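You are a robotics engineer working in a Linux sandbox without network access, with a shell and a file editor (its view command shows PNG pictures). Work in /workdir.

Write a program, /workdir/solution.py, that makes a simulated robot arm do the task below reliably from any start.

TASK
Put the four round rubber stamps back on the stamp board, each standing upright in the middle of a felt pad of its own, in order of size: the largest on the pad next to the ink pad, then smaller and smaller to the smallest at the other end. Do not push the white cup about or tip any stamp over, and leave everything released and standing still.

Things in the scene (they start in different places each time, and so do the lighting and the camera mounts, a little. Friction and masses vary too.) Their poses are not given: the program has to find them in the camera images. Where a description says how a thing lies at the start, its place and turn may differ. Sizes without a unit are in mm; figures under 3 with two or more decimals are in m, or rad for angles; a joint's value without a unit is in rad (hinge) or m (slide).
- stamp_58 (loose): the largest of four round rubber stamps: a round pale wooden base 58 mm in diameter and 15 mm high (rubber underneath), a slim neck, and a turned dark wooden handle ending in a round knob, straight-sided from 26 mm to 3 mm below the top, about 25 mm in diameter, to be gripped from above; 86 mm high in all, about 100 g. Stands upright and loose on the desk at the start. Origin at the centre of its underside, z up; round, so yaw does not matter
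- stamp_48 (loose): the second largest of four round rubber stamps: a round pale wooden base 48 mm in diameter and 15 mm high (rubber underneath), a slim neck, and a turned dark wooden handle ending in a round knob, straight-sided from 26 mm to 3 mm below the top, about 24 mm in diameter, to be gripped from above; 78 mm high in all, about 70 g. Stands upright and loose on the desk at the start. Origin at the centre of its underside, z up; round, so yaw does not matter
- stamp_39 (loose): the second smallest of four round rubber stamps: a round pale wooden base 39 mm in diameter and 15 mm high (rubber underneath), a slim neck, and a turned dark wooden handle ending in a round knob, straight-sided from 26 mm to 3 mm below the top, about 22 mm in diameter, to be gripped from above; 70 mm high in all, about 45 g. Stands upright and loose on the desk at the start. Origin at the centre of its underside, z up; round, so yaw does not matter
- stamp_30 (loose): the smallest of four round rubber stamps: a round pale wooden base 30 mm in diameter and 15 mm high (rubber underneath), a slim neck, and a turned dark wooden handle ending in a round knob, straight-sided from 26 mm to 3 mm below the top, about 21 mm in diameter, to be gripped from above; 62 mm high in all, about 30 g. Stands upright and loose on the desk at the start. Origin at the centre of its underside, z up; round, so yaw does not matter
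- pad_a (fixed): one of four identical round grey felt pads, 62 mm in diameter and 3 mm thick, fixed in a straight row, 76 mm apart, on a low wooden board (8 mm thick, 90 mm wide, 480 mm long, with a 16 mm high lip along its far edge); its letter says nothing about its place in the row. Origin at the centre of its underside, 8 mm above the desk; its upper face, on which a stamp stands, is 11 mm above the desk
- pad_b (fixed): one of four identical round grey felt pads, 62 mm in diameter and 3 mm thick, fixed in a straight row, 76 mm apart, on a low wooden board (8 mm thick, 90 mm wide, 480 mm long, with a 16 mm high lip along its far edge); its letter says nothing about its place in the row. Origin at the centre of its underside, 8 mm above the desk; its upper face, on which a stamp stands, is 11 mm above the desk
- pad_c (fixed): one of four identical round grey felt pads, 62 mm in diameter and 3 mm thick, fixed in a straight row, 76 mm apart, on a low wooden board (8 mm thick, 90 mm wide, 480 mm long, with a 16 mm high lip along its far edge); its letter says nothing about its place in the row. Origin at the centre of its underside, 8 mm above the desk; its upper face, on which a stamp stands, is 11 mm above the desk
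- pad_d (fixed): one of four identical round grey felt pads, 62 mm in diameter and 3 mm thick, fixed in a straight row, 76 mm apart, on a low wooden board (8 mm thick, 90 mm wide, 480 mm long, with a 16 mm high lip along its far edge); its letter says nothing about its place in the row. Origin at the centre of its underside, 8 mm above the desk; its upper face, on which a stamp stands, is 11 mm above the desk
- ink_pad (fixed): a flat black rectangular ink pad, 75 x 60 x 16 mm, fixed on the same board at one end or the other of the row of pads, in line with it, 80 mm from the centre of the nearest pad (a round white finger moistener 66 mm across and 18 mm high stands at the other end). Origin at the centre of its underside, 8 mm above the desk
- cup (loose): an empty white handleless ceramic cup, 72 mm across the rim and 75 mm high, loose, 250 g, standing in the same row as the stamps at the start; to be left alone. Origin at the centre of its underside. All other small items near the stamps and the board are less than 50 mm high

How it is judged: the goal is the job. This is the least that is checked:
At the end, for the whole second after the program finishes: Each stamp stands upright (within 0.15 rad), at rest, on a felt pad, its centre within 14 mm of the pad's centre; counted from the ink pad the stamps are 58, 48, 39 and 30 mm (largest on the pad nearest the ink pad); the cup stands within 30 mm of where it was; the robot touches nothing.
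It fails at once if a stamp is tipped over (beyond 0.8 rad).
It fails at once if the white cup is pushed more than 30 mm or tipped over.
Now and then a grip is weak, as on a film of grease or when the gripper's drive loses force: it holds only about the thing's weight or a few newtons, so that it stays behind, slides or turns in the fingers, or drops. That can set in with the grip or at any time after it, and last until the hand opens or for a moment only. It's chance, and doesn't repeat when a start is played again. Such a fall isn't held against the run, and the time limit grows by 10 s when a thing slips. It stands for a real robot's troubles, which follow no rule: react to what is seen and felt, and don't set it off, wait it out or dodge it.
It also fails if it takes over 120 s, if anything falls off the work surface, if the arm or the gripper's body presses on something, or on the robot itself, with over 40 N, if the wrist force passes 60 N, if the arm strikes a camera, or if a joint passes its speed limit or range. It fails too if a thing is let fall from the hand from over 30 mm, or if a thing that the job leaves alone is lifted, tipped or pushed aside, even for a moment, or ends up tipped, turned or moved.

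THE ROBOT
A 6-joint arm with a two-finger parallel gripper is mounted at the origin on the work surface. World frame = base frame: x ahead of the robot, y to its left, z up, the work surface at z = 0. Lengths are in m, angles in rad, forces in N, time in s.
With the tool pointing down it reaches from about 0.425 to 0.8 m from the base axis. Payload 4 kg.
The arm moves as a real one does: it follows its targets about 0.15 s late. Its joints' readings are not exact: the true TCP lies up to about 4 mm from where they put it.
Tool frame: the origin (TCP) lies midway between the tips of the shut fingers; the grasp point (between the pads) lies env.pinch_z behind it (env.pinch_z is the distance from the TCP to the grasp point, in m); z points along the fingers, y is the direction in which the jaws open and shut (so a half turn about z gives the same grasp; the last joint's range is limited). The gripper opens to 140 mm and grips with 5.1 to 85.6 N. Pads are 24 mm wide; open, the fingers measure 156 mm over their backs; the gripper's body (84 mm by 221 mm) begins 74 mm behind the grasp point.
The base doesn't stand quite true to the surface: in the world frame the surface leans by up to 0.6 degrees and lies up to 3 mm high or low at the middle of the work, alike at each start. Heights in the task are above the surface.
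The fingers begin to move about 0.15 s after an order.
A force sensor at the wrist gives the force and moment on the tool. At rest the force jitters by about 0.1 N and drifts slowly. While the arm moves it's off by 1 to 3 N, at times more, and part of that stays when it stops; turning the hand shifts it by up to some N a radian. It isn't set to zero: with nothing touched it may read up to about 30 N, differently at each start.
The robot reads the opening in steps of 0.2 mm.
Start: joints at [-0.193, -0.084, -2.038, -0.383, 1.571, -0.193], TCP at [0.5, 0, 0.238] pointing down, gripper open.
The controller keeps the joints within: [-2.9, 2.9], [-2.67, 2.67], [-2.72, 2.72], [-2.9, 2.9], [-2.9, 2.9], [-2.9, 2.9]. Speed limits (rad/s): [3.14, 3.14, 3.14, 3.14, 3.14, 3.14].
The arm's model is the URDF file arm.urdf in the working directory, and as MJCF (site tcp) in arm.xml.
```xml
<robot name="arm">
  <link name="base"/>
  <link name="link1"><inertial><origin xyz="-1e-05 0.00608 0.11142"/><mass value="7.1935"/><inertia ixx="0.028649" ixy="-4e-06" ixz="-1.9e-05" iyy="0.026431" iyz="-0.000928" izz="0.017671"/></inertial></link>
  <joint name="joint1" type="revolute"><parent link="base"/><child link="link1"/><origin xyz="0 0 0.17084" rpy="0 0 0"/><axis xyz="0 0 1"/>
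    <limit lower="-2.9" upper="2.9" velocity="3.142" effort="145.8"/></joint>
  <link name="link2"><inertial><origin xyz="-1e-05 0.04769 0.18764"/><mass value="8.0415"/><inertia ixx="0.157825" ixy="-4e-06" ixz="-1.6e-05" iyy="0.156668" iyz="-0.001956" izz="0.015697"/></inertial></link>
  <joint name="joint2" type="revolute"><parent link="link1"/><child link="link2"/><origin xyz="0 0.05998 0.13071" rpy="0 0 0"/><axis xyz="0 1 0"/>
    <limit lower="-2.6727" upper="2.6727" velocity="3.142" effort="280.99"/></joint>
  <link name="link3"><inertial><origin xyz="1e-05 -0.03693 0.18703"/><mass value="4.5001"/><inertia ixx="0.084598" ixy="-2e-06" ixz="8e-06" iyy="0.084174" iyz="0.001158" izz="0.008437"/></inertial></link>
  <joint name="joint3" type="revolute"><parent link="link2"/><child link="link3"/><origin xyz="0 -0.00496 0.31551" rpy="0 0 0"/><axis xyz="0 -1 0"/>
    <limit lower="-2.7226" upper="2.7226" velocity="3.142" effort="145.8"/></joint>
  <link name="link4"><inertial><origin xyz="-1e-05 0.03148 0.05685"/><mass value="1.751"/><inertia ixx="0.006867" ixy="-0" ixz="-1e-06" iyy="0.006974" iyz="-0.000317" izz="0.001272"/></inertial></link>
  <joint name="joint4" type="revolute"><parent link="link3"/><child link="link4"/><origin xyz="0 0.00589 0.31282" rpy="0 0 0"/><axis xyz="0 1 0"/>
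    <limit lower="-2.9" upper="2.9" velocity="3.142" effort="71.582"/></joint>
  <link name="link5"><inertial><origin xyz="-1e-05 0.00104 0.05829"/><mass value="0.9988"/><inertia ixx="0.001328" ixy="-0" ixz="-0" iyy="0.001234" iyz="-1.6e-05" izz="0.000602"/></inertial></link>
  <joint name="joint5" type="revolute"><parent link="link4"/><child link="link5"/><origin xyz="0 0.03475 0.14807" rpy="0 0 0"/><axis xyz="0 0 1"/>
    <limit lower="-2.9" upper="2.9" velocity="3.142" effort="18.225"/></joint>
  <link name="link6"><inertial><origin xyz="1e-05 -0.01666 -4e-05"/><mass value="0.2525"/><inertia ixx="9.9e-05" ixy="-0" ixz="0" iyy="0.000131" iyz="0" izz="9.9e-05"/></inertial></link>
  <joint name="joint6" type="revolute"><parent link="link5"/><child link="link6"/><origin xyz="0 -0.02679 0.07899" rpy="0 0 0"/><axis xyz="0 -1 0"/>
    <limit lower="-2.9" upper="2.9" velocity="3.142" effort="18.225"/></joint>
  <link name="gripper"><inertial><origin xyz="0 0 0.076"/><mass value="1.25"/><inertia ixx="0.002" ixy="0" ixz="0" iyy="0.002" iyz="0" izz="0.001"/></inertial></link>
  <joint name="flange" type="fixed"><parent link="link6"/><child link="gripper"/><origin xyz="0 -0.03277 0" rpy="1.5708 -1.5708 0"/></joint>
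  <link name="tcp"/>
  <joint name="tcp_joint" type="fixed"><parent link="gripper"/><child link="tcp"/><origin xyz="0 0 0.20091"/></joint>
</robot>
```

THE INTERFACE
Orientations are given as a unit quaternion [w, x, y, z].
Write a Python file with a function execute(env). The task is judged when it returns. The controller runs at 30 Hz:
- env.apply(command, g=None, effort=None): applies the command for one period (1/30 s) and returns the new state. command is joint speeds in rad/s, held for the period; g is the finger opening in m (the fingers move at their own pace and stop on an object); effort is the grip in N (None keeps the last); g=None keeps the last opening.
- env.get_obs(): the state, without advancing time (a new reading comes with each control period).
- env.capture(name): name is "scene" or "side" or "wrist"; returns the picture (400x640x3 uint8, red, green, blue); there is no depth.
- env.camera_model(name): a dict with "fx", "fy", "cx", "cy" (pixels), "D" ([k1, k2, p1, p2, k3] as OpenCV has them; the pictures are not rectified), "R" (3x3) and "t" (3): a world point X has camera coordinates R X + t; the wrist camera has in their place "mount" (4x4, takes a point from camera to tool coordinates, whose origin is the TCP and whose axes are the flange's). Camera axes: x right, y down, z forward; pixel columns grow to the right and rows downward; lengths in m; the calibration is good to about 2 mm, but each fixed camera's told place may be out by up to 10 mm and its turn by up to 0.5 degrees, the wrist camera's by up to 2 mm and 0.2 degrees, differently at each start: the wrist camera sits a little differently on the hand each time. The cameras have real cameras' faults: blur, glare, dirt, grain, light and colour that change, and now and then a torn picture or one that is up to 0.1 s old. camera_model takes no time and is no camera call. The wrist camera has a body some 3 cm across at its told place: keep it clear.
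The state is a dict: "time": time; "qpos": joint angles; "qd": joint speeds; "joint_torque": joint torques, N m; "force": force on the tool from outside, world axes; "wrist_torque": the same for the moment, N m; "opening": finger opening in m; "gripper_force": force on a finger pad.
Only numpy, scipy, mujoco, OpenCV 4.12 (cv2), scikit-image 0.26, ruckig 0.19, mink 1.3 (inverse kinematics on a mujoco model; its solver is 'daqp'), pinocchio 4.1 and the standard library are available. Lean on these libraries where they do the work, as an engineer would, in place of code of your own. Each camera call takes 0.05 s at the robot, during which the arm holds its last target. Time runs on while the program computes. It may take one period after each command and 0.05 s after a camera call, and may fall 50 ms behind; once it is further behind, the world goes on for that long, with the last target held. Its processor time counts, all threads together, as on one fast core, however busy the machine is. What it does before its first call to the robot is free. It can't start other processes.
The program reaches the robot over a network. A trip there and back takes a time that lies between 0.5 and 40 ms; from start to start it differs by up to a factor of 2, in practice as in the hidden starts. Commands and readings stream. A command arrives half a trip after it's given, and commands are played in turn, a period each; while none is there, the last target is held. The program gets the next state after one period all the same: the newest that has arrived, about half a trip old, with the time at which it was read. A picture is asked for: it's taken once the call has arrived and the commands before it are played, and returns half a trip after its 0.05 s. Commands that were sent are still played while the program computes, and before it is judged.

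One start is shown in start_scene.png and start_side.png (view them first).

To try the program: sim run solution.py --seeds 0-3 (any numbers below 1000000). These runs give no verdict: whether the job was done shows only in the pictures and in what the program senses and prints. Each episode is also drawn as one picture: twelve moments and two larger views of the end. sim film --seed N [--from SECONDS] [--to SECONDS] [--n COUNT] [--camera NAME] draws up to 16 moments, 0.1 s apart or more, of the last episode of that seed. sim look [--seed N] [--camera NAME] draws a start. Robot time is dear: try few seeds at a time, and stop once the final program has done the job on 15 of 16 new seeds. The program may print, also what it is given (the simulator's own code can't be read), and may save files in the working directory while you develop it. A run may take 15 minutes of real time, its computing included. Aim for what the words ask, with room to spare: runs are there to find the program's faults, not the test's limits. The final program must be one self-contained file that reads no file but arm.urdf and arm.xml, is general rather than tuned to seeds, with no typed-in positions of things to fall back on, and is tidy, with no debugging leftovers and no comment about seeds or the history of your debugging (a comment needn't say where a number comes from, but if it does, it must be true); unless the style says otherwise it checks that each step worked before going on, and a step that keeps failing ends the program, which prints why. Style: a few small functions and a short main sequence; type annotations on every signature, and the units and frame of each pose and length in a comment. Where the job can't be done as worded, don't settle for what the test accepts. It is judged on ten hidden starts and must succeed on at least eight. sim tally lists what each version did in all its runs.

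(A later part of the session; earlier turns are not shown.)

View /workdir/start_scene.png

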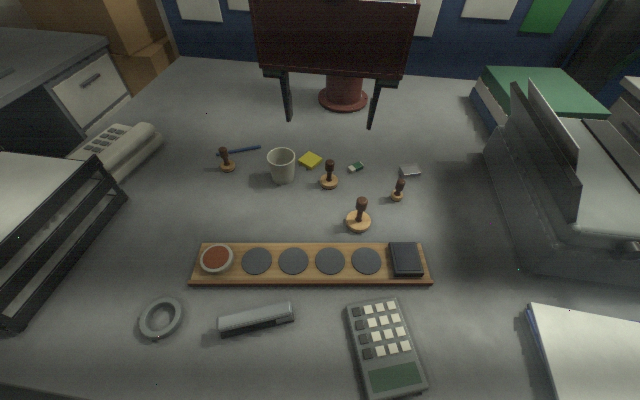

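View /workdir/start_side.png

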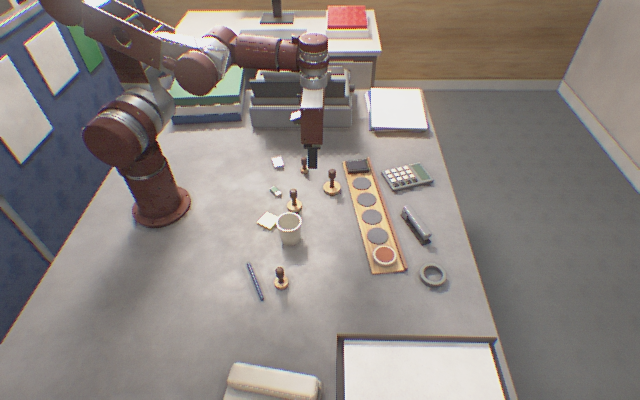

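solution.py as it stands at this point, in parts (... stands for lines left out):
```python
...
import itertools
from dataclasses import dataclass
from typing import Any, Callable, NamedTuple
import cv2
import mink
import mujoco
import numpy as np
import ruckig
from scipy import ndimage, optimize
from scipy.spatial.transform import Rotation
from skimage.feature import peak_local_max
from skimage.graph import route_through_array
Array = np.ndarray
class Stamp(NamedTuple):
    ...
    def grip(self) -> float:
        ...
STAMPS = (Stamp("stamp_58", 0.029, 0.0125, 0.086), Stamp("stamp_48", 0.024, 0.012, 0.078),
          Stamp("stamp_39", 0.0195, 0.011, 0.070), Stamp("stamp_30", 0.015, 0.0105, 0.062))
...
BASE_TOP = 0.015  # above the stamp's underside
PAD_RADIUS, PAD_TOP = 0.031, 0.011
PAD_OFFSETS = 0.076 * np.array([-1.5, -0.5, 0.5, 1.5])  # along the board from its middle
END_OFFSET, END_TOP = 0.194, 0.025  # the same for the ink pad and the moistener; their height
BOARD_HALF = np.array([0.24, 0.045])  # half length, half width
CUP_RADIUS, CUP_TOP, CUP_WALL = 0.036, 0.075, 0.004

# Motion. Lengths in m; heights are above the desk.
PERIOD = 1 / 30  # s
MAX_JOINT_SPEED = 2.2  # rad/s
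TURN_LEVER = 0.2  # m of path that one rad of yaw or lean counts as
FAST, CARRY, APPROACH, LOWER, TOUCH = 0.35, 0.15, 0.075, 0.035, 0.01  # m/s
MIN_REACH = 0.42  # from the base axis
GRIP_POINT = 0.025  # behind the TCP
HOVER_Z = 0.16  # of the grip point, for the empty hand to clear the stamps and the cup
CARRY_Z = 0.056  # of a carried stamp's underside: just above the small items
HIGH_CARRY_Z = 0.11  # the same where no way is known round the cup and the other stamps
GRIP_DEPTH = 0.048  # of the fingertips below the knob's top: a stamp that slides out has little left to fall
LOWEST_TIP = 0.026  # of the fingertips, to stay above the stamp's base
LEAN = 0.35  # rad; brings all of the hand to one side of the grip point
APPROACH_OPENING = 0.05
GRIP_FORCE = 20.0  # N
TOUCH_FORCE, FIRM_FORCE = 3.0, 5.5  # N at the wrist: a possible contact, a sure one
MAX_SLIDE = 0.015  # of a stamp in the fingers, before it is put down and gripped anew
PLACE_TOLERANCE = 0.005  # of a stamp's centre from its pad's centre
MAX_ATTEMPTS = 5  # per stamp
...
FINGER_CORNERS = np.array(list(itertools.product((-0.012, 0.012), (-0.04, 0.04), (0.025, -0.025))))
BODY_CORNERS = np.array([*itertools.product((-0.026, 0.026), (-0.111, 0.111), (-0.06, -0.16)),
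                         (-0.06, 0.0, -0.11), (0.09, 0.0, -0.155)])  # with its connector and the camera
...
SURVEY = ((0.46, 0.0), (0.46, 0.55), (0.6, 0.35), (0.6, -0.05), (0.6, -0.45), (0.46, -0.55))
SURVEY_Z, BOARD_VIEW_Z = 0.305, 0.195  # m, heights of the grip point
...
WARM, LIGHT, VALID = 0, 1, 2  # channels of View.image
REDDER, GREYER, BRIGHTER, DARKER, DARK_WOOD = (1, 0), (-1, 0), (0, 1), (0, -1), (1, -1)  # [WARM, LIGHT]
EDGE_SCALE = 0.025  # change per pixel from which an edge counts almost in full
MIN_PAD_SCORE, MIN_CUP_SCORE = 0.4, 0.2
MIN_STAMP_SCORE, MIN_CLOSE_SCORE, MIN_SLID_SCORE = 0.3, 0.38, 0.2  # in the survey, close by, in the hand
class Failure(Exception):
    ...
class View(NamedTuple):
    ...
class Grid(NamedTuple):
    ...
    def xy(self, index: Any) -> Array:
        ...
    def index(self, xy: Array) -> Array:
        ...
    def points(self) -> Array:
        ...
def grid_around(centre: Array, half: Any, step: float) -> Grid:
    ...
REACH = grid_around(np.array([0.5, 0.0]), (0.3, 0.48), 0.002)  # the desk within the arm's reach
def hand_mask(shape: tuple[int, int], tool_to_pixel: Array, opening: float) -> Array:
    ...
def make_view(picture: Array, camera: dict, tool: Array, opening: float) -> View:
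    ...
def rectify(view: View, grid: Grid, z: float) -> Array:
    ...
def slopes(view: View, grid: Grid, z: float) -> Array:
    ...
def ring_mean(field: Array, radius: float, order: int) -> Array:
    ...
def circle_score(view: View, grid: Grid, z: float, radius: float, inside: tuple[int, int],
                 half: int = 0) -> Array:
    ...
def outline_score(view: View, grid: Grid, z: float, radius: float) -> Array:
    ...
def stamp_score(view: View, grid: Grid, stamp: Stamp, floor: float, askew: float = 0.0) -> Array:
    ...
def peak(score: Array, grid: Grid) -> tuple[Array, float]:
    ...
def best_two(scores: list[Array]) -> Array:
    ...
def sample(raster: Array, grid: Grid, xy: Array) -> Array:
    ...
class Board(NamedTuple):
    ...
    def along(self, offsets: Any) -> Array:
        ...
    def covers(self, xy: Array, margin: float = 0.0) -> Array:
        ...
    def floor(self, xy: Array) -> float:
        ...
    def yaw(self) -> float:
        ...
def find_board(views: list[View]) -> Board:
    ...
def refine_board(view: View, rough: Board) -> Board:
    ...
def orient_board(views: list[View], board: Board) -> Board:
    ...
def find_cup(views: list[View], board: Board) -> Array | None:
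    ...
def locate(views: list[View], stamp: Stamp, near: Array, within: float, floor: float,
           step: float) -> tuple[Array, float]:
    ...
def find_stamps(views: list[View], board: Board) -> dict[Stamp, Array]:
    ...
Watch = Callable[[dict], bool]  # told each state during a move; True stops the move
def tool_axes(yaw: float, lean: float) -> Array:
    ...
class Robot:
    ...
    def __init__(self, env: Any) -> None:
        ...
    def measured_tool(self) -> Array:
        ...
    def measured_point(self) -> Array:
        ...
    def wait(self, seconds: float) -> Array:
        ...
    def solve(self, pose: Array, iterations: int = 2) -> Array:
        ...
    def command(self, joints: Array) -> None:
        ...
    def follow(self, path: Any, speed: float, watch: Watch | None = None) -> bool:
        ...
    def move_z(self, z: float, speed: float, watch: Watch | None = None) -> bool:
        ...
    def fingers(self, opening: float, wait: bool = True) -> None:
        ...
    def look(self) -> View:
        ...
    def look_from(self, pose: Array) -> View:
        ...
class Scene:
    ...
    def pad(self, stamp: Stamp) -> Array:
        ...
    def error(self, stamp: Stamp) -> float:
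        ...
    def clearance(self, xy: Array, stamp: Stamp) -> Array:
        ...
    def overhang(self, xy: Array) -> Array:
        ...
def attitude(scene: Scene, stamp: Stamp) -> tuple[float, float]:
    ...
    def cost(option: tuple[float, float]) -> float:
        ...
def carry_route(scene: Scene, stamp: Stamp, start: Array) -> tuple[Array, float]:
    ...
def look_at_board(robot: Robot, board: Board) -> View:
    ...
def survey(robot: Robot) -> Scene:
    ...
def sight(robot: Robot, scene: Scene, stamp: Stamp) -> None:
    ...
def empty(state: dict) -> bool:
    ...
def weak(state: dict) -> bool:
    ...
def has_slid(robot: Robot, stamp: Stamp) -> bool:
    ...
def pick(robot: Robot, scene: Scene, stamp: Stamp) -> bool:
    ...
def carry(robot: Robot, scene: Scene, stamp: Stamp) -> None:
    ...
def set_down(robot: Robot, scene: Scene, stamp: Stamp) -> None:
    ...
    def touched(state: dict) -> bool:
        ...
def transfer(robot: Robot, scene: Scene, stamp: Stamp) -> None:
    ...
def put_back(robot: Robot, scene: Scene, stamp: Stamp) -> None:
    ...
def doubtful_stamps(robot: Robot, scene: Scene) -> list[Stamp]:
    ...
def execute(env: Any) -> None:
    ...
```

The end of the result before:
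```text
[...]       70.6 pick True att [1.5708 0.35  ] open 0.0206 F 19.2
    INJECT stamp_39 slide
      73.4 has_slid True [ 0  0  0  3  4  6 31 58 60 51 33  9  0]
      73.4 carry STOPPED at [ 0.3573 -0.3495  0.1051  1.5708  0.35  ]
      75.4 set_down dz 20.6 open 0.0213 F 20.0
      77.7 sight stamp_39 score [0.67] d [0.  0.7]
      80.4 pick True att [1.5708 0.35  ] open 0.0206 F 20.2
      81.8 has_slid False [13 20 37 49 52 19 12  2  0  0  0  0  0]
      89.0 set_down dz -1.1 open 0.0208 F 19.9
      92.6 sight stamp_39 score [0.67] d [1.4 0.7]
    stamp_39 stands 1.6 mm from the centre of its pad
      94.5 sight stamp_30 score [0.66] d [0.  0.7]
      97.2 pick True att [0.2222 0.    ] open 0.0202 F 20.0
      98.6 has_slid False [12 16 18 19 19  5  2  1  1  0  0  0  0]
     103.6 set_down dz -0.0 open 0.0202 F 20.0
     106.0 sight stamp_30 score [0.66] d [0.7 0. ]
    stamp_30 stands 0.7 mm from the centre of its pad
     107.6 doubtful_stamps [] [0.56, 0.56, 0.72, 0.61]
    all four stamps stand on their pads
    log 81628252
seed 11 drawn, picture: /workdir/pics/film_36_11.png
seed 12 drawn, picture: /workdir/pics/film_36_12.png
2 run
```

```bash
cd /workdir; sed -i 's/0.075, 0.035, 0.01/0.075, 0.028, 0.01/' solution.py; cat solution.py; awk 'length>115' solution.py
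```

```text
"""Put four rubber stamps on the felt pads of their board, the largest next to the ink pad.

Everything is found with the wrist camera, as level circles of known radius and height.
Units are m, rad, N and s. Positions are in the world frame unless a comment says otherwise.
A "pose" is [x, y, z, yaw, lean] of the grip point, midway up the finger pads. At yaw 0 and lean 0
the tool points down, the jaws move along world y and the wrist camera is on the far (+x) side.
Lean tips the hand about the jaws' line of travel, its top towards the camera's side.
"""
import itertools
from dataclasses import dataclass
from typing import Any, Callable, NamedTuple

import cv2
import mink
import mujoco
import numpy as np
import ruckig
from scipy import ndimage, optimize
from scipy.spatial.transform import Rotation
from skimage.feature import peak_local_max
from skimage.graph import route_through_array

Array = np.ndarray


class Stamp(NamedTuple):
    name: str
    radius: float  # m, of the base
    knob: float  # m, radius of the knob
    height: float  # m, in all

    @property
    def grip(self) -> float:
        """Height (m) of the grip point above the stamp's underside."""
        return max(self.height - GRIP_DEPTH, LOWEST_TIP) + GRIP_POINT


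STAMPS = (Stamp("stamp_58", 0.029, 0.0125, 0.086), Stamp("stamp_48", 0.024, 0.012, 0.078),
          Stamp("stamp_39", 0.0195, 0.011, 0.070), Stamp("stamp_30", 0.015, 0.0105, 0.062))

# Sizes of things, m; heights are above the desk unless noted.
BASE_TOP = 0.015  # above the stamp's underside
PAD_RADIUS, PAD_TOP = 0.031, 0.011
PAD_OFFSETS = 0.076 * np.array([-1.5, -0.5, 0.5, 1.5])  # along the board from its middle
END_OFFSET, END_TOP = 0.194, 0.025  # the same for the ink pad and the moistener; their height
BOARD_HALF = np.array([0.24, 0.045])  # half length, half width
CUP_RADIUS, CUP_TOP, CUP_WALL = 0.036, 0.075, 0.004

# Motion. Lengths in m; heights are above the desk.
PERIOD = 1 / 30  # s
MAX_JOINT_SPEED = 2.2  # rad/s
TURN_LEVER = 0.2  # m of path that one rad of yaw or lean counts as
FAST, CARRY, APPROACH, LOWER, TOUCH = 0.35, 0.15, 0.075, 0.028, 0.01  # m/s
MIN_REACH = 0.42  # from the base axis
GRIP_POINT = 0.025  # behind the TCP
HOVER_Z = 0.16  # of the grip point, for the empty hand to clear the stamps and the cup
CARRY_Z = 0.056  # of a carried stamp's underside: just above the small items
HIGH_CARRY_Z = 0.11  # the same where no way is known round the cup and the other stamps
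GRIP_DEPTH = 0.048  # of the fingertips below the knob's top: a stamp that slides out has little left to fall
LOWEST_TIP = 0.026  # of the fingertips, to stay above the stamp's base
LEAN = 0.35  # rad; brings all of the hand to one side of the grip point
APPROACH_OPENING = 0.05
GRIP_FORCE = 20.0  # N
TOUCH_FORCE, FIRM_FORCE = 3.0, 5.5  # N at the wrist: a possible contact, a sure one
MAX_SLIDE = 0.015  # of a stamp in the fingers, before it is put down and gripped anew
PLACE_TOLERANCE = 0.005  # of a stamp's centre from its pad's centre
MAX_ATTEMPTS = 5  # per stamp

# The hand's outline: m, tool axes, from the grip point.
FINGER_CORNERS = np.array(list(itertools.product((-0.012, 0.012), (-0.04, 0.04), (0.025, -0.025))))
BODY_CORNERS = np.array([*itertools.product((-0.026, 0.026), (-0.111, 0.111), (-0.06, -0.16)),
                         (-0.06, 0.0, -0.11), (0.09, 0.0, -0.155)])  # with its connector and the camera

# Survey poses, in a fan over the arm's reach: (distance from the base axis in m, bearing in rad).
SURVEY = ((0.46, 0.0), (0.46, 0.55), (0.6, 0.35), (0.6, -0.05), (0.6, -0.45), (0.46, -0.55))
SURVEY_Z, BOARD_VIEW_Z = 0.305, 0.195  # m, heights of the grip point

# Vision. Scores run from 0 to 1.
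WARM, LIGHT, VALID = 0, 1, 2  # channels of View.image
REDDER, GREYER, BRIGHTER, DARKER, DARK_WOOD = (1, 0), (-1, 0), (0, 1), (0, -1), (1, -1)  # [WARM, LIGHT]
EDGE_SCALE = 0.025  # change per pixel from which an edge counts almost in full
MIN_PAD_SCORE, MIN_CUP_SCORE = 0.4, 0.2
MIN_STAMP_SCORE, MIN_CLOSE_SCORE, MIN_SLID_SCORE = 0.3, 0.38, 0.2  # in the survey, close by, in the hand


class Failure(Exception):
    """A step that could not be done."""


# ---------------------------------------------------------------------------------- vision

class View(NamedTuple):
    image: Array  # undistorted; channels WARM (red minus blue), LIGHT, VALID (not the hand)
    projection: Array  # 3x4, world point in m to pixel
    eye: Array  # m, the camera's position
    focal: float  # pixels


class Grid(NamedTuple):
    """A level raster: cell [i, j] lies at origin + step * (i, j), in m."""
    origin: Array
    step: float
    shape: tuple[int, int]

    def xy(self, index: Any) -> Array:
        return self.origin + self.step * np.asarray(index, float)

    def index(self, xy: Array) -> Array:
        return (xy - self.origin) / self.step

    def points(self) -> Array:
        return self.xy(np.moveaxis(np.indices(self.shape), 0, -1))


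def grid_around(centre: Array, half: Any, step: float) -> Grid:
    """Raster of cells of `step` m that reaches `half` m (x, y) to each side of `centre`."""
    cells = np.round(np.ones(2) * half / step).astype(int)
    return Grid(centre - cells * step, step, tuple(2 * cells + 1))


REACH = grid_around(np.array([0.5, 0.0]), (0.3, 0.48), 0.002)  # the desk within the arm's reach


def hand_mask(shape: tuple[int, int], tool_to_pixel: Array, opening: float) -> Array:
    """1 where the wrist picture shows the scene, 0 where it shows the hand."""
    inner = opening / 2 - 0.002
    boxes = [((-0.05, 0.014), (-0.11, 0.11), (-0.09, -0.084))]  # m, tool frame: the body's underside
    boxes += [((-0.015, 0.015), (side * inner, side * (inner + 0.016)), (-0.085, 0.003))
              for side in (-1, 1)]
    mask = np.ones(shape, np.uint8)
    for box in boxes:
        corners = np.array([(*corner, 1.0) for corner in itertools.product(*box)]) @ tool_to_pixel.T
        cv2.fillConvexPoly(mask, cv2.convexHull(np.int32(corners[:, :2] / corners[:, 2:])), 0)
    return mask


def make_view(picture: Array, camera: dict, tool: Array, opening: float) -> View:
    """Prepare a wrist picture taken with the tool at `tool` (4x4, tool to world)."""
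    matrix = np.array([[camera["fx"], 0, camera["cx"]], [0, camera["fy"], camera["cy"]], [0, 0, 1]])
    tool_to_pixel = matrix @ np.linalg.inv(camera["mount"])[:3]
    valid = hand_mask(picture.shape[:2], tool_to_pixel, opening)
    rgb = cv2.GaussianBlur(cv2.undistort(np.float32(picture), matrix, camera["D"]), (0, 0), 0.8) + 6
    rgb = np.sqrt(rgb / np.median(rgb[::4, ::4][valid[::4, ::4] > 0], axis=0))  # the grey desk is 1
    image = np.dstack([rgb[..., 0] - rgb[..., 2], rgb.mean(axis=2), valid]).astype(np.float32)
    return View(image, tool_to_pixel @ np.linalg.inv(tool), (tool @ camera["mount"])[:3, 3], camera["fx"])


def rectify(view: View, grid: Grid, z: float) -> Array:
    """The view as it falls on `grid` at height z (m)."""
    cell_to_world = np.array([[0, grid.step, grid.origin[0]], [grid.step, 0, grid.origin[1]],
                              [0, 0, z], [0, 0, 1]])
    return cv2.warpPerspective(view.image, view.projection @ cell_to_world, grid.shape[::-1],
                               flags=cv2.INTER_LINEAR | cv2.WARP_INVERSE_MAP)


def slopes(view: View, grid: Grid, z: float) -> Array:
    """Change per pixel of [WARM, LIGHT] along x and along y, as complex numbers on `grid` at height z."""
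    flat = rectify(view, grid, z)
    scale = cv2.erode(flat[..., VALID], np.ones((5, 5))) * np.float32((view.eye[2] - z) / view.focal / grid.step)
    along_x, along_y = np.gradient(np.moveaxis(flat[..., :VALID], -1, 0), axis=(1, 2))
    return (along_x + 1j * along_y) * scale


def ring_mean(field: Array, radius: float, order: int) -> Array:
    """Mean over a ring (radius in cells) of the part of `field` that turns `order` times with it."""
    reach = int(radius) + 2
    x, y = np.indices((2 * reach + 1,) * 2) - reach
    ring = np.clip(1 - abs(np.hypot(x, y) - radius), 0, None)
    kernel = np.exp(1j * order * np.arctan2(y, x)) * ring / ring.sum()
    return sum(cv2.filter2D(np.float32(part(field)), -1, np.float32(part(kernel)), borderType=cv2.BORDER_CONSTANT)
               for part in (np.real, np.imag))


def circle_score(view: View, grid: Grid, z: float, radius: float, inside: tuple[int, int],
                 half: int = 0) -> Array:
    """For each cell, the share of a circle (height z, radius in m) about it that is seen as an edge.

    `inside` says how [WARM, LIGHT] differ inside the circle from outside. `half` is +1 to count
    only the half away from the camera, -1 for the half towards it, and 0 for the whole circle.
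    """
    warm, light = slopes(view, grid, z)
    outward = -inside[0] * warm - inside[1] * light
    outward /= np.hypot(abs(outward), EDGE_SCALE)
    if half:
        away = (grid.points() - view.eye[:2]) @ [1, 1j]
        outward *= half * (outward * away.conj()).real > 0
    return ring_mean(outward, radius / grid.step, 1)


def outline_score(view: View, grid: Grid, z: float, radius: float) -> Array:
    """As circle_score, for an edge in either channel and of either sign."""
    warm, light = slopes(view, grid, z)
    warm *= 2
    edges = (warm ** 2 + light ** 2) / (abs(warm) ** 2 + abs(light) ** 2 + EDGE_SCALE ** 2)
    return np.maximum(ring_mean(edges, radius / grid.step, 2), 0)


def stamp_score(view: View, grid: Grid, stamp: Stamp, floor: float, askew: float = 0.0) -> Array:
    """For each cell, how well `stamp` fits the view with its knob there, standing at height `floor` (m).

    At a discount, the base may lie up to `askew` m to the side of the knob.
    """
    base = outline_score(view, grid, floor + BASE_TOP, stamp.radius)
    base = np.maximum(base, 0.6 * ndimage.maximum_filter(base, 2 * round(askew / grid.step) + 1))
    top, bottom = floor + stamp.height - 0.003, floor + stamp.height - 0.026  # of the knob's straight part
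    dark = (circle_score(view, grid, top, stamp.knob, DARK_WOOD, 1)
            + circle_score(view, grid, bottom, stamp.knob, DARK_WOOD, -1))
    knob = (np.maximum(dark, 0) + outline_score(view, grid, top, stamp.knob)) / 2  # glare can hide the dark
    return np.sqrt(base * knob)


def peak(score: Array, grid: Grid) -> tuple[Array, float]:
    """Place (x, y in m) and value of the highest score."""
    return grid.xy(np.unravel_index(score.argmax(), score.shape)), float(score.max())


def best_two(scores: list[Array]) -> Array:
    """Cell by cell, the mean of the two highest scores of several views."""
    return np.sort(scores, axis=0)[-2:].mean(axis=0)


def sample(raster: Array, grid: Grid, xy: Array) -> Array:
    """Values of `raster` at the places xy (..., 2) in m."""
    return ndimage.map_coordinates(raster, np.moveaxis(grid.index(xy), -1, 0), order=1)


class Board(NamedTuple):
    centre: Array  # m, (x, y) of the middle of the row of pads
    angle: float  # rad, direction of the row; leads away from the ink pad once that is known
    desk: float  # m, height of the desk

    def along(self, offsets: Any) -> Array:
        """Places (x, y in m) on the row's line, at `offsets` m from its middle."""
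        return self.centre + np.multiply.outer(offsets, [np.cos(self.angle), np.sin(self.angle)])

    def covers(self, xy: Array, margin: float = 0.0) -> Array:
        """Whether the places xy (..., 2) are on the board, grown by `margin` m."""
        cos, sin = np.cos(self.angle), np.sin(self.angle)
        return (abs((xy - self.centre) @ [[cos, -sin], [sin, cos]]) < BOARD_HALF + margin).all(-1)

    def floor(self, xy: Array) -> float:
        """Height (m) of what a stamp at xy stands on."""
        return self.desk + (PAD_TOP if self.covers(xy) else 0.0)

    def yaw(self) -> float:
        """Yaw (rad) of the hand with its jaws along the row."""
        return self.angle % np.pi - np.pi / 2


def find_board(views: list[View]) -> Board:
    """Rough place of the board: the best row of four pads in the survey views."""
    score = np.max([circle_score(view, REACH, PAD_TOP, PAD_RADIUS, GREYER) for view in views], axis=0)
    score = ndimage.maximum_filter(score, 3)
    pads = REACH.xy(peak_local_max(score, min_distance=15, num_peaks=8))
    rows = [Board((a + b) / 2, np.arctan2(*(b - a)[::-1]), 0.0) for a, b in itertools.combinations(pads, 2)]
    fits = [sample(score, REACH, row.along(PAD_OFFSETS)).mean() for row in rows]
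    if max(fits, default=0.0) < MIN_PAD_SCORE:
        raise Failure("the row of felt pads is not to be seen")
    return rows[int(np.argmax(fits))]


def refine_board(view: View, rough: Board) -> Board:
    """Fit the row of pads in a close view; their known spacing gives the desk's height."""
    z = rough.desk + PAD_TOP
    seen = []
    for xy in rough.along(PAD_OFFSETS):
        grid = grid_around(xy, PAD_RADIUS + 0.02, 0.0005)
        place, score = peak(circle_score(view, grid, z, PAD_RADIUS, GREYER), grid)
        if score < MIN_PAD_SCORE:
            raise Failure("a felt pad is not to be seen from close by")
        seen.append(place)
    direction, centre = np.polyfit(PAD_OFFSETS, seen, 1)
    shrink = 1 / np.linalg.norm(direction)
    middle = view.eye + (np.r_[centre, z] - view.eye) * shrink
    return Board(middle[:2], np.arctan2(direction[1], direction[0]), middle[2] - PAD_TOP)


def orient_board(views: list[View], board: Board) -> Board:
    """Point the row away from the ink pad, which unlike the moistener is neither round nor coloured."""
    z = board.desk + END_TOP
    moistener = []
    for end in board.along([-END_OFFSET, END_OFFSET]):
        grid = grid_around(end, 0.045, 0.001)
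        middle = np.linalg.norm(grid.points() - end, axis=-1) < 0.01
        moistener.append(max(max(circle_score(view, grid, z, radius, REDDER)[middle].max()
                                 for radius in (0.024, 0.026, 0.028)) for view in views))
    if abs(moistener[0] - moistener[1]) < 0.2:
        raise Failure("cannot tell the ink pad from the moistener")
    return board if moistener[1] > moistener[0] else board._replace(angle=board.angle + np.pi)


def find_cup(views: list[View], board: Board) -> Array | None:
    """Place (x, y in m) of the cup, from its bright rim; None if that is not to be seen."""
    z = board.desk + CUP_TOP
    rims = [circle_score(view, REACH, z, CUP_RADIUS, BRIGHTER)
            + circle_score(view, REACH, z, CUP_RADIUS - CUP_WALL, DARKER) for view in views]
    rim = best_two([ndimage.maximum_filter(rim / 2, 3) for rim in rims])
    place, score = peak(rim * ~board.covers(REACH.points(), 0.02), REACH)
    return place if score > MIN_CUP_SCORE else None


def locate(views: list[View], stamp: Stamp, near: Array, within: float, floor: float,
           step: float) -> tuple[Array, float]:
    """Best place (x, y in m) and score of `stamp` up to `within` m from `near`, in cells of `step` m."""
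    grid = grid_around(near, within + stamp.radius + 3 * step, step)
    allowed = np.linalg.norm(grid.points() - near, axis=-1) <= within
< truncated lines 307-361 >
..._point(self) -> Array:
        """The grip point (m), from the joint readings."""
        return self.measured_tool()[:3] @ [0, 0, -GRIP_POINT, 1]

    def wait(self, seconds: float) -> Array:
        """Hold still; returns the mean wrist force (N, world axes) over that time."""
        forces = []
        for _ in range(round(seconds / PERIOD)):
            self.state = self.env.apply(np.zeros(6))
            forces.append(self.state["force"])
        return np.mean(forces, axis=0)

    def solve(self, pose: Array, iterations: int = 2) -> Array:
        """Joint angles (rad) for a `pose` near the present target."""
        self.model.update(self.joints)
        axes = tool_axes(*pose[3:])
        tcp = pose[:3] + GRIP_POINT * axes[:, 2]
        self.task.set_target(mink.SE3.from_rotation_and_translation(mink.SO3.from_matrix(axes), tcp))
        for _ in range(iterations):
            self.model.integrate_inplace(mink.solve_ik(self.model, [self.task], 1.0, "daqp", 1e-6), 1.0)
        return self.model.q.copy()

    def command(self, joints: Array) -> None:
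        """Move the target to `joints` (rad) in one period, at no more than MAX_JOINT_SPEED."""
        speeds = (joints - self.joints) / PERIOD
        speeds /= max(1.0, abs(speeds).max() / MAX_JOINT_SPEED)
        self.joints = self.joints + speeds * PERIOD
        self.state = self.env.apply(speeds)

    def follow(self, path: Any, speed: float, watch: Watch | None = None) -> bool:
        """Move through the poses of `path` at up to `speed` m/s; False if `watch` stopped the move."""
        path = np.vstack([self.pose, path])
        lengths = np.linalg.norm(np.diff(path, axis=0) * [1, 1, 1, TURN_LEVER, TURN_LEVER], axis=1)
        marks = np.r_[0, np.cumsum(lengths)]  # m along the path
        planner, now, out = ruckig.Ruckig(1, PERIOD), ruckig.InputParameter(1), ruckig.OutputParameter(1)
        now.target_position, now.max_velocity = [marks[-1]], [speed]
        now.max_acceleration, now.max_jerk = [max(3 * speed, 0.4)], [8.0]
        result, stopped = ruckig.Result.Working, False
        while result == ruckig.Result.Working:
            result = planner.update(now, out)
            out.pass_to_input(now)
            self.pose = np.array([np.interp(out.new_position[0], marks, axis) for axis in path.T])
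            self.command(self.solve(self.pose))
            if watch and not stopped and watch(self.state):
                stopped = True
                now.control_interface, now.max_acceleration = ruckig.ControlInterface.Velocity, [1.0]
        return not stopped

    def move_z(self, z: float, speed: float, watch: Watch | None = None) -> bool:
        """Move straight up or down to height z (m); False if `watch` stopped the move."""
        return self.follow(np.r_[self.pose[:2], z, self.pose[3:]], speed, watch)

    def fingers(self, opening: float, wait: bool = True) -> None:
        """Order an opening (m) and, if `wait`, wait until the fingers have come to rest."""
        self.state = self.env.apply(np.zeros(6), g=opening, effort=GRIP_FORCE)
        if wait:
            self.wait(0.3)
            for _ in range(30):
                before = self.state["opening"]
                self.wait(0.1)
                if abs(self.state["opening"] - before) < 0.0003:
                    break

    def look(self) -> View:
        """Wrist view from rest; the median of three pictures is proof against a torn one."""
        self.wait(0.4)
        pictures = [self.env.capture("wrist") for _ in range(3)]
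        self.wait(PERIOD)
        median = np.maximum(np.minimum(*pictures[:2]), np.minimum(np.maximum(*pictures[:2]), pictures[2]))
        return make_view(median, self.env.camera_model("wrist"), self.measured_tool(), self.state["opening"])

    def look_from(self, pose: Array) -> View:
        """Go to `pose` and look. The hand turns at the end of the way that is nearer the desk's middle."""
        share = np.linspace(0, 1, 30)[1:, None]
        turned = 1 - (1 - share) ** 3 if abs(pose[1]) > abs(self.pose[1]) else share ** 3
        self.follow(self.pose + np.hstack([share] * 3 + [turned] * 2) * (pose - self.pose), FAST)
        return self.look()


# ---------------------------------------------------------------------------------- planning

@dataclass
class Scene:
    board: Board
    cup: Array | None  # m, (x, y)
    stamps: dict[Stamp, Array]  # m, (x, y) where each was last known to be
    span: tuple[float, float]  # m, range of y that board and stamps start in; beyond it may stand tall furniture

    def pad(self, stamp: Stamp) -> Array:
        """Centre (x, y in m) of the pad that `stamp` belongs on."""
        return self.board.along(PAD_OFFSETS[STAMPS.index(stamp)])

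    def error(self, stamp: Stamp) -> float:
        """Distance (m) of `stamp` from the centre of its pad."""
        return float(np.linalg.norm(self.stamps[stamp] - self.pad(stamp)))

    def clearance(self, xy: Array, stamp: Stamp) -> Array:
        """Distance (m) from the places xy (..., 2) to the cup or the nearest knob but that of `stamp`."""
        discs = [(place, other.knob) for other, place in self.stamps.items() if other != stamp]
        if self.cup is not None:
            discs.append((self.cup, CUP_RADIUS))
        return np.min([np.linalg.norm(xy - place, axis=-1) - radius for place, radius in discs], axis=0)

    def overhang(self, xy: Array) -> Array:
        """How far (m) the places xy (..., 2) lie outside the span."""
        return abs(xy[..., 1] - np.clip(xy[..., 1], *self.span))


def attitude(scene: Scene, stamp: Stamp) -> tuple[float, float]:
    """Yaw and lean (rad) at `stamp` that keep the fingers off its neighbours and the hand within the span."""
    place = scene.stamps[stamp]

    def cost(option: tuple[float, float]) -> float:
        level = tool_axes(*option)[:2].T
        crowding = max(0.0, 0.02 - scene.clearance(place + FINGER_CORNERS @ level, stamp).min())
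        overhang = scene.overhang(place + BODY_CORNERS @ level).max()
        return 2 * crowding + overhang + 0.002 * abs(option[0] - scene.board.yaw()) + 0.02 * option[1]

    yaws = [scene.board.yaw(), *np.radians(np.arange(-90, 91, 15))]
    return min([(yaw, 0.0) for yaw in yaws] + [(-np.pi / 2, LEAN), (np.pi / 2, LEAN)], key=cost)


def carry_route(scene: Scene, stamp: Stamp, start: Array) -> tuple[Array, float]:
    """A smooth route (n x 2, m) to the stamp's pad, and its least gap (m) to the cup and other stamps.

    It keeps to the open desk on the robot's side of the board, where a stamp that falls stays upright.
    """
    goal, board = scene.pad(stamp), scene.board
    grid = grid_around((start + goal) / 2, abs(goal - start) / 2 + 0.15, 0.005)
    points = grid.points()
    beyond_board = (points - board.centre) @ [np.cos(board.yaw()), np.sin(board.yaw())] > 0.01
    off_limits = (np.linalg.norm(points, axis=-1) < MIN_REACH) | (scene.overhang(points) > 0.01)
    cost = (1 + 40 * np.exp((stamp.radius - scene.clearance(points, stamp)) / 0.012)
            + 3 * board.covers(points, stamp.radius) + 8 * beyond_board + 100 * off_limits)
    ends = [tuple(np.round(grid.index(end)).astype(int)) for end in (start, goal)]
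    route = np.vstack([start, grid.xy(route_through_array(cost, *ends)[0])[1:-1], goal])
    route = np.pad(route, ((12, 12), (0, 0)), "reflect", reflect_type="odd")  # keeps the ends in place
    route = ndimage.gaussian_filter1d(route, 3, axis=0)[12:-12]
    return route, scene.clearance(route, stamp).min() - stamp.radius


# ---------------------------------------------------------------------------------- the job

def look_at_board(robot: Robot, board: Board) -> View:
    return robot.look_from(np.r_[board.centre, BOARD_VIEW_Z, board.yaw(), 0.0])


def survey(robot: Robot) -> Scene:
    """Look over the desk and find the board, the cup and the stamps."""
    views = [robot.look_from(np.r_[reach * np.cos(bearing), reach * np.sin(bearing), SURVEY_Z, bearing, 0.0])
             for reach, bearing in SURVEY]
    board = find_board(views)
    views.append(look_at_board(robot, board))
    board = orient_board(views, refine_board(views[-1], board))
    cup, stamps = find_cup(views, board), find_stamps(views, board)
    sides = np.vstack([*stamps.values(), board.along([-BOARD_HALF[0], BOARD_HALF[0]])])[:, 1]
    return Scene(board, cup, stamps, (sides.min(), sides.max()))


def sight(robot: Robot, scene: Scene, stamp: Stamp) -> None:
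    """Hover over `stamp` and update its place; after a fall it may stand aside, or askew on an edge."""
    shifts = [(0.04, 0.0, 0.06), (0.04, 0.0, 0.0), (0.0, 0.0, 0.0)]  # m; other viewpoints escape glare
    for _ in range(4):
        near = scene.stamps[stamp]
        view = robot.look_from(np.r_[np.r_[near, scene.board.desk + HOVER_Z] + shifts[-1], attitude(scene, stamp)])
        grid = grid_around(near, 0.12, 0.0007)
        distance = np.linalg.norm(grid.points() - near, axis=-1)
        likely = (1 - distance / 0.5) * (distance < 0.085) * (scene.clearance(grid.points(), stamp) > 0.02)
        place, score = peak(stamp_score(view, grid, stamp, scene.board.floor(near), 0.02) * likely, grid)
        if score > MIN_CLOSE_SCORE:
            scene.stamps[stamp] = place
            if np.linalg.norm(place - near) < 0.015:
                return
        elif len(shifts) > 1:
            shifts.pop()
    raise Failure(f"{stamp.name} is not to be seen standing")


def empty(state: dict) -> bool:
    """Whether the fingers have closed past the width of any knob."""
    return state["opening"] < 0.015


def weak(state: dict) -> bool:
    """Whether the grip has lost its force, or the stamp."""
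    return state["gripper_force"] < GRIP_FORCE / 2 or empty(state)


def has_slid(robot: Robot, stamp: Stamp) -> bool:
    """Whether the wrist camera shows the base of the held stamp clearly lower than it was gripped."""
    view = robot.look()
    point = robot.measured_point()
    grid = grid_around(point[:2], stamp.radius + 0.006, 0.0007)
    centred = np.linalg.norm(grid.points() - point[:2], axis=-1) < 0.002
    slides = np.arange(-0.005, CARRY_Z, 0.005)
    fits = np.array([outline_score(view, grid, point[2] - stamp.grip - slide + BASE_TOP, stamp.radius)[centred].max()
                     for slide in slides])
    return fits[slides > MAX_SLIDE].max() > max(MIN_SLID_SCORE, fits[slides <= MAX_SLIDE].max() + 0.08)


def pick(robot: Robot, scene: Scene, stamp: Stamp) -> bool:
    """Close the fingers on the knob of `stamp`; False if they met something else or grip weakly."""
    place = scene.stamps[stamp]
    floor = scene.board.floor(place)
    robot.follow(np.r_[place, floor + stamp.height + GRIP_POINT + 0.015, robot.pose[3:]], CARRY)
    rest = robot.wait(0.2)
    if not robot.move_z(floor + stamp.grip, APPROACH, lambda state: state["force"][2] - rest[2] > FIRM_FORCE):
        return False
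    robot.wait(0.1)
    robot.fingers(0.0)
    return abs(robot.state["opening"] - 2 * stamp.knob) < 0.005 and not weak(robot.state)


def carry(robot: Robot, scene: Scene, stamp: Stamp) -> None:
    """Lift the held stamp and bring it over its pad. Stops short if the stamp slides or is lost."""
    route, gap = carry_route(scene, stamp, robot.pose[:2])
    way_is_clear = scene.cup is not None and gap > 0.01
    z = scene.board.desk + (CARRY_Z if way_is_clear else HIGH_CARRY_Z) + stamp.grip
    if not robot.move_z(z, CARRY, weak):
        return
    for alarm in (weak, empty):  # if the grip weakens on the way, stop and see whether it still holds
        if has_slid(robot, stamp) or empty(robot.state):
            return
        route = route[np.linalg.norm(route - robot.pose[:2], axis=1).argmin():]
        path = np.c_[route, np.tile(robot.pose[2:], (len(route), 1))]
        if robot.pose[4] == 0:  # turn to the yaw that saw the pads; a leaning hand would be out of reach then
            path[:, 3] += np.linspace(0, 1, len(route)) ** 2 * (scene.board.yaw() - robot.pose[3])
        arrived = robot.follow(path, CARRY, alarm)
        scene.stamps[stamp] = robot.pose[:2]
        if arrived:
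            return


def set_down(robot: Robot, scene: Scene, stamp: Stamp) -> None:
    """Lower the held stamp until it is felt to stand, or must be standing; it may have slid down."""
    standing = scene.board.floor(robot.pose[:2]) + stamp.grip
    rest = robot.wait(0.3)

    def touched(state: dict) -> bool:
        return state["force"][2] - rest[2] > TOUCH_FORCE or empty(state)

    for z, speed in ((standing + 0.006, LOWER), (standing - 0.007, TOUCH)):
        while robot.pose[2] > z + 0.0005 and not empty(robot.state):
            if not robot.move_z(z, speed, touched):
                force = robot.wait(0.2)
                if force[2] - rest[2] > FIRM_FORCE:  # more than the sensor's error, and lasting
                    robot.move_z(robot.measured_point()[2], LOWER)
                    return
                rest = force


def transfer(robot: Robot, scene: Scene, stamp: Stamp) -> None:
    """One attempt to move `stamp` to its pad; ends with the hand empty at the hovering height."""
    if pick(robot, scene, stamp):
        carry(robot, scene, stamp)
        set_down(robot, scene, stamp)
    if empty(robot.state):
        print(f"{stamp.name} is not in the fingers")
    else:
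        robot.fingers(APPROACH_OPENING)
    robot.move_z(scene.board.desk + HOVER_Z, CARRY)
    robot.fingers(APPROACH_OPENING, wait=False)


def put_back(robot: Robot, scene: Scene, stamp: Stamp) -> None:
    """Bring `stamp` to its pad, trying again until it is seen to stand in the middle."""
    for attempts in itertools.count():
        sight(robot, scene, stamp)
        if scene.error(stamp) <= PLACE_TOLERANCE:
            print(f"{stamp.name} stands {scene.error(stamp) * 1000:.1f} mm from the centre of its pad")
            return
        if attempts == MAX_ATTEMPTS:
            raise Failure(f"{stamp.name} is not on its pad after {attempts} attempts")
        transfer(robot, scene, stamp)


def doubtful_stamps(robot: Robot, scene: Scene) -> list[Stamp]:
    """The stamps that one look at the whole board does not show upright in the middle of their pads."""
    view = look_at_board(robot, scene.board)
    floor = scene.board.desk + PAD_TOP
    return [stamp for stamp in STAMPS
            if locate([view], stamp, scene.pad(stamp), PLACE_TOLERANCE, floor, 0.001)[1] < MIN_CLOSE_SCORE]


def execute(env: Any) -> None:
    cv2.setNumThreads(1)
    robot = Robot(env)
    try:
        scene = survey(robot)
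        robot.fingers(APPROACH_OPENING, wait=False)
        for stamp in STAMPS:
            put_back(robot, scene, stamp)
        for stamp in doubtful_stamps(robot, scene):
            put_back(robot, scene, stamp)
        print("all four stamps stand on their pads")
    except Failure as failure:
        print(f"giving up: {failure}")
    fits = np.array([outline_score(view, grid, point[2] - stamp.grip - slide + BASE_TOP, stamp.radius)[centred].max()
```

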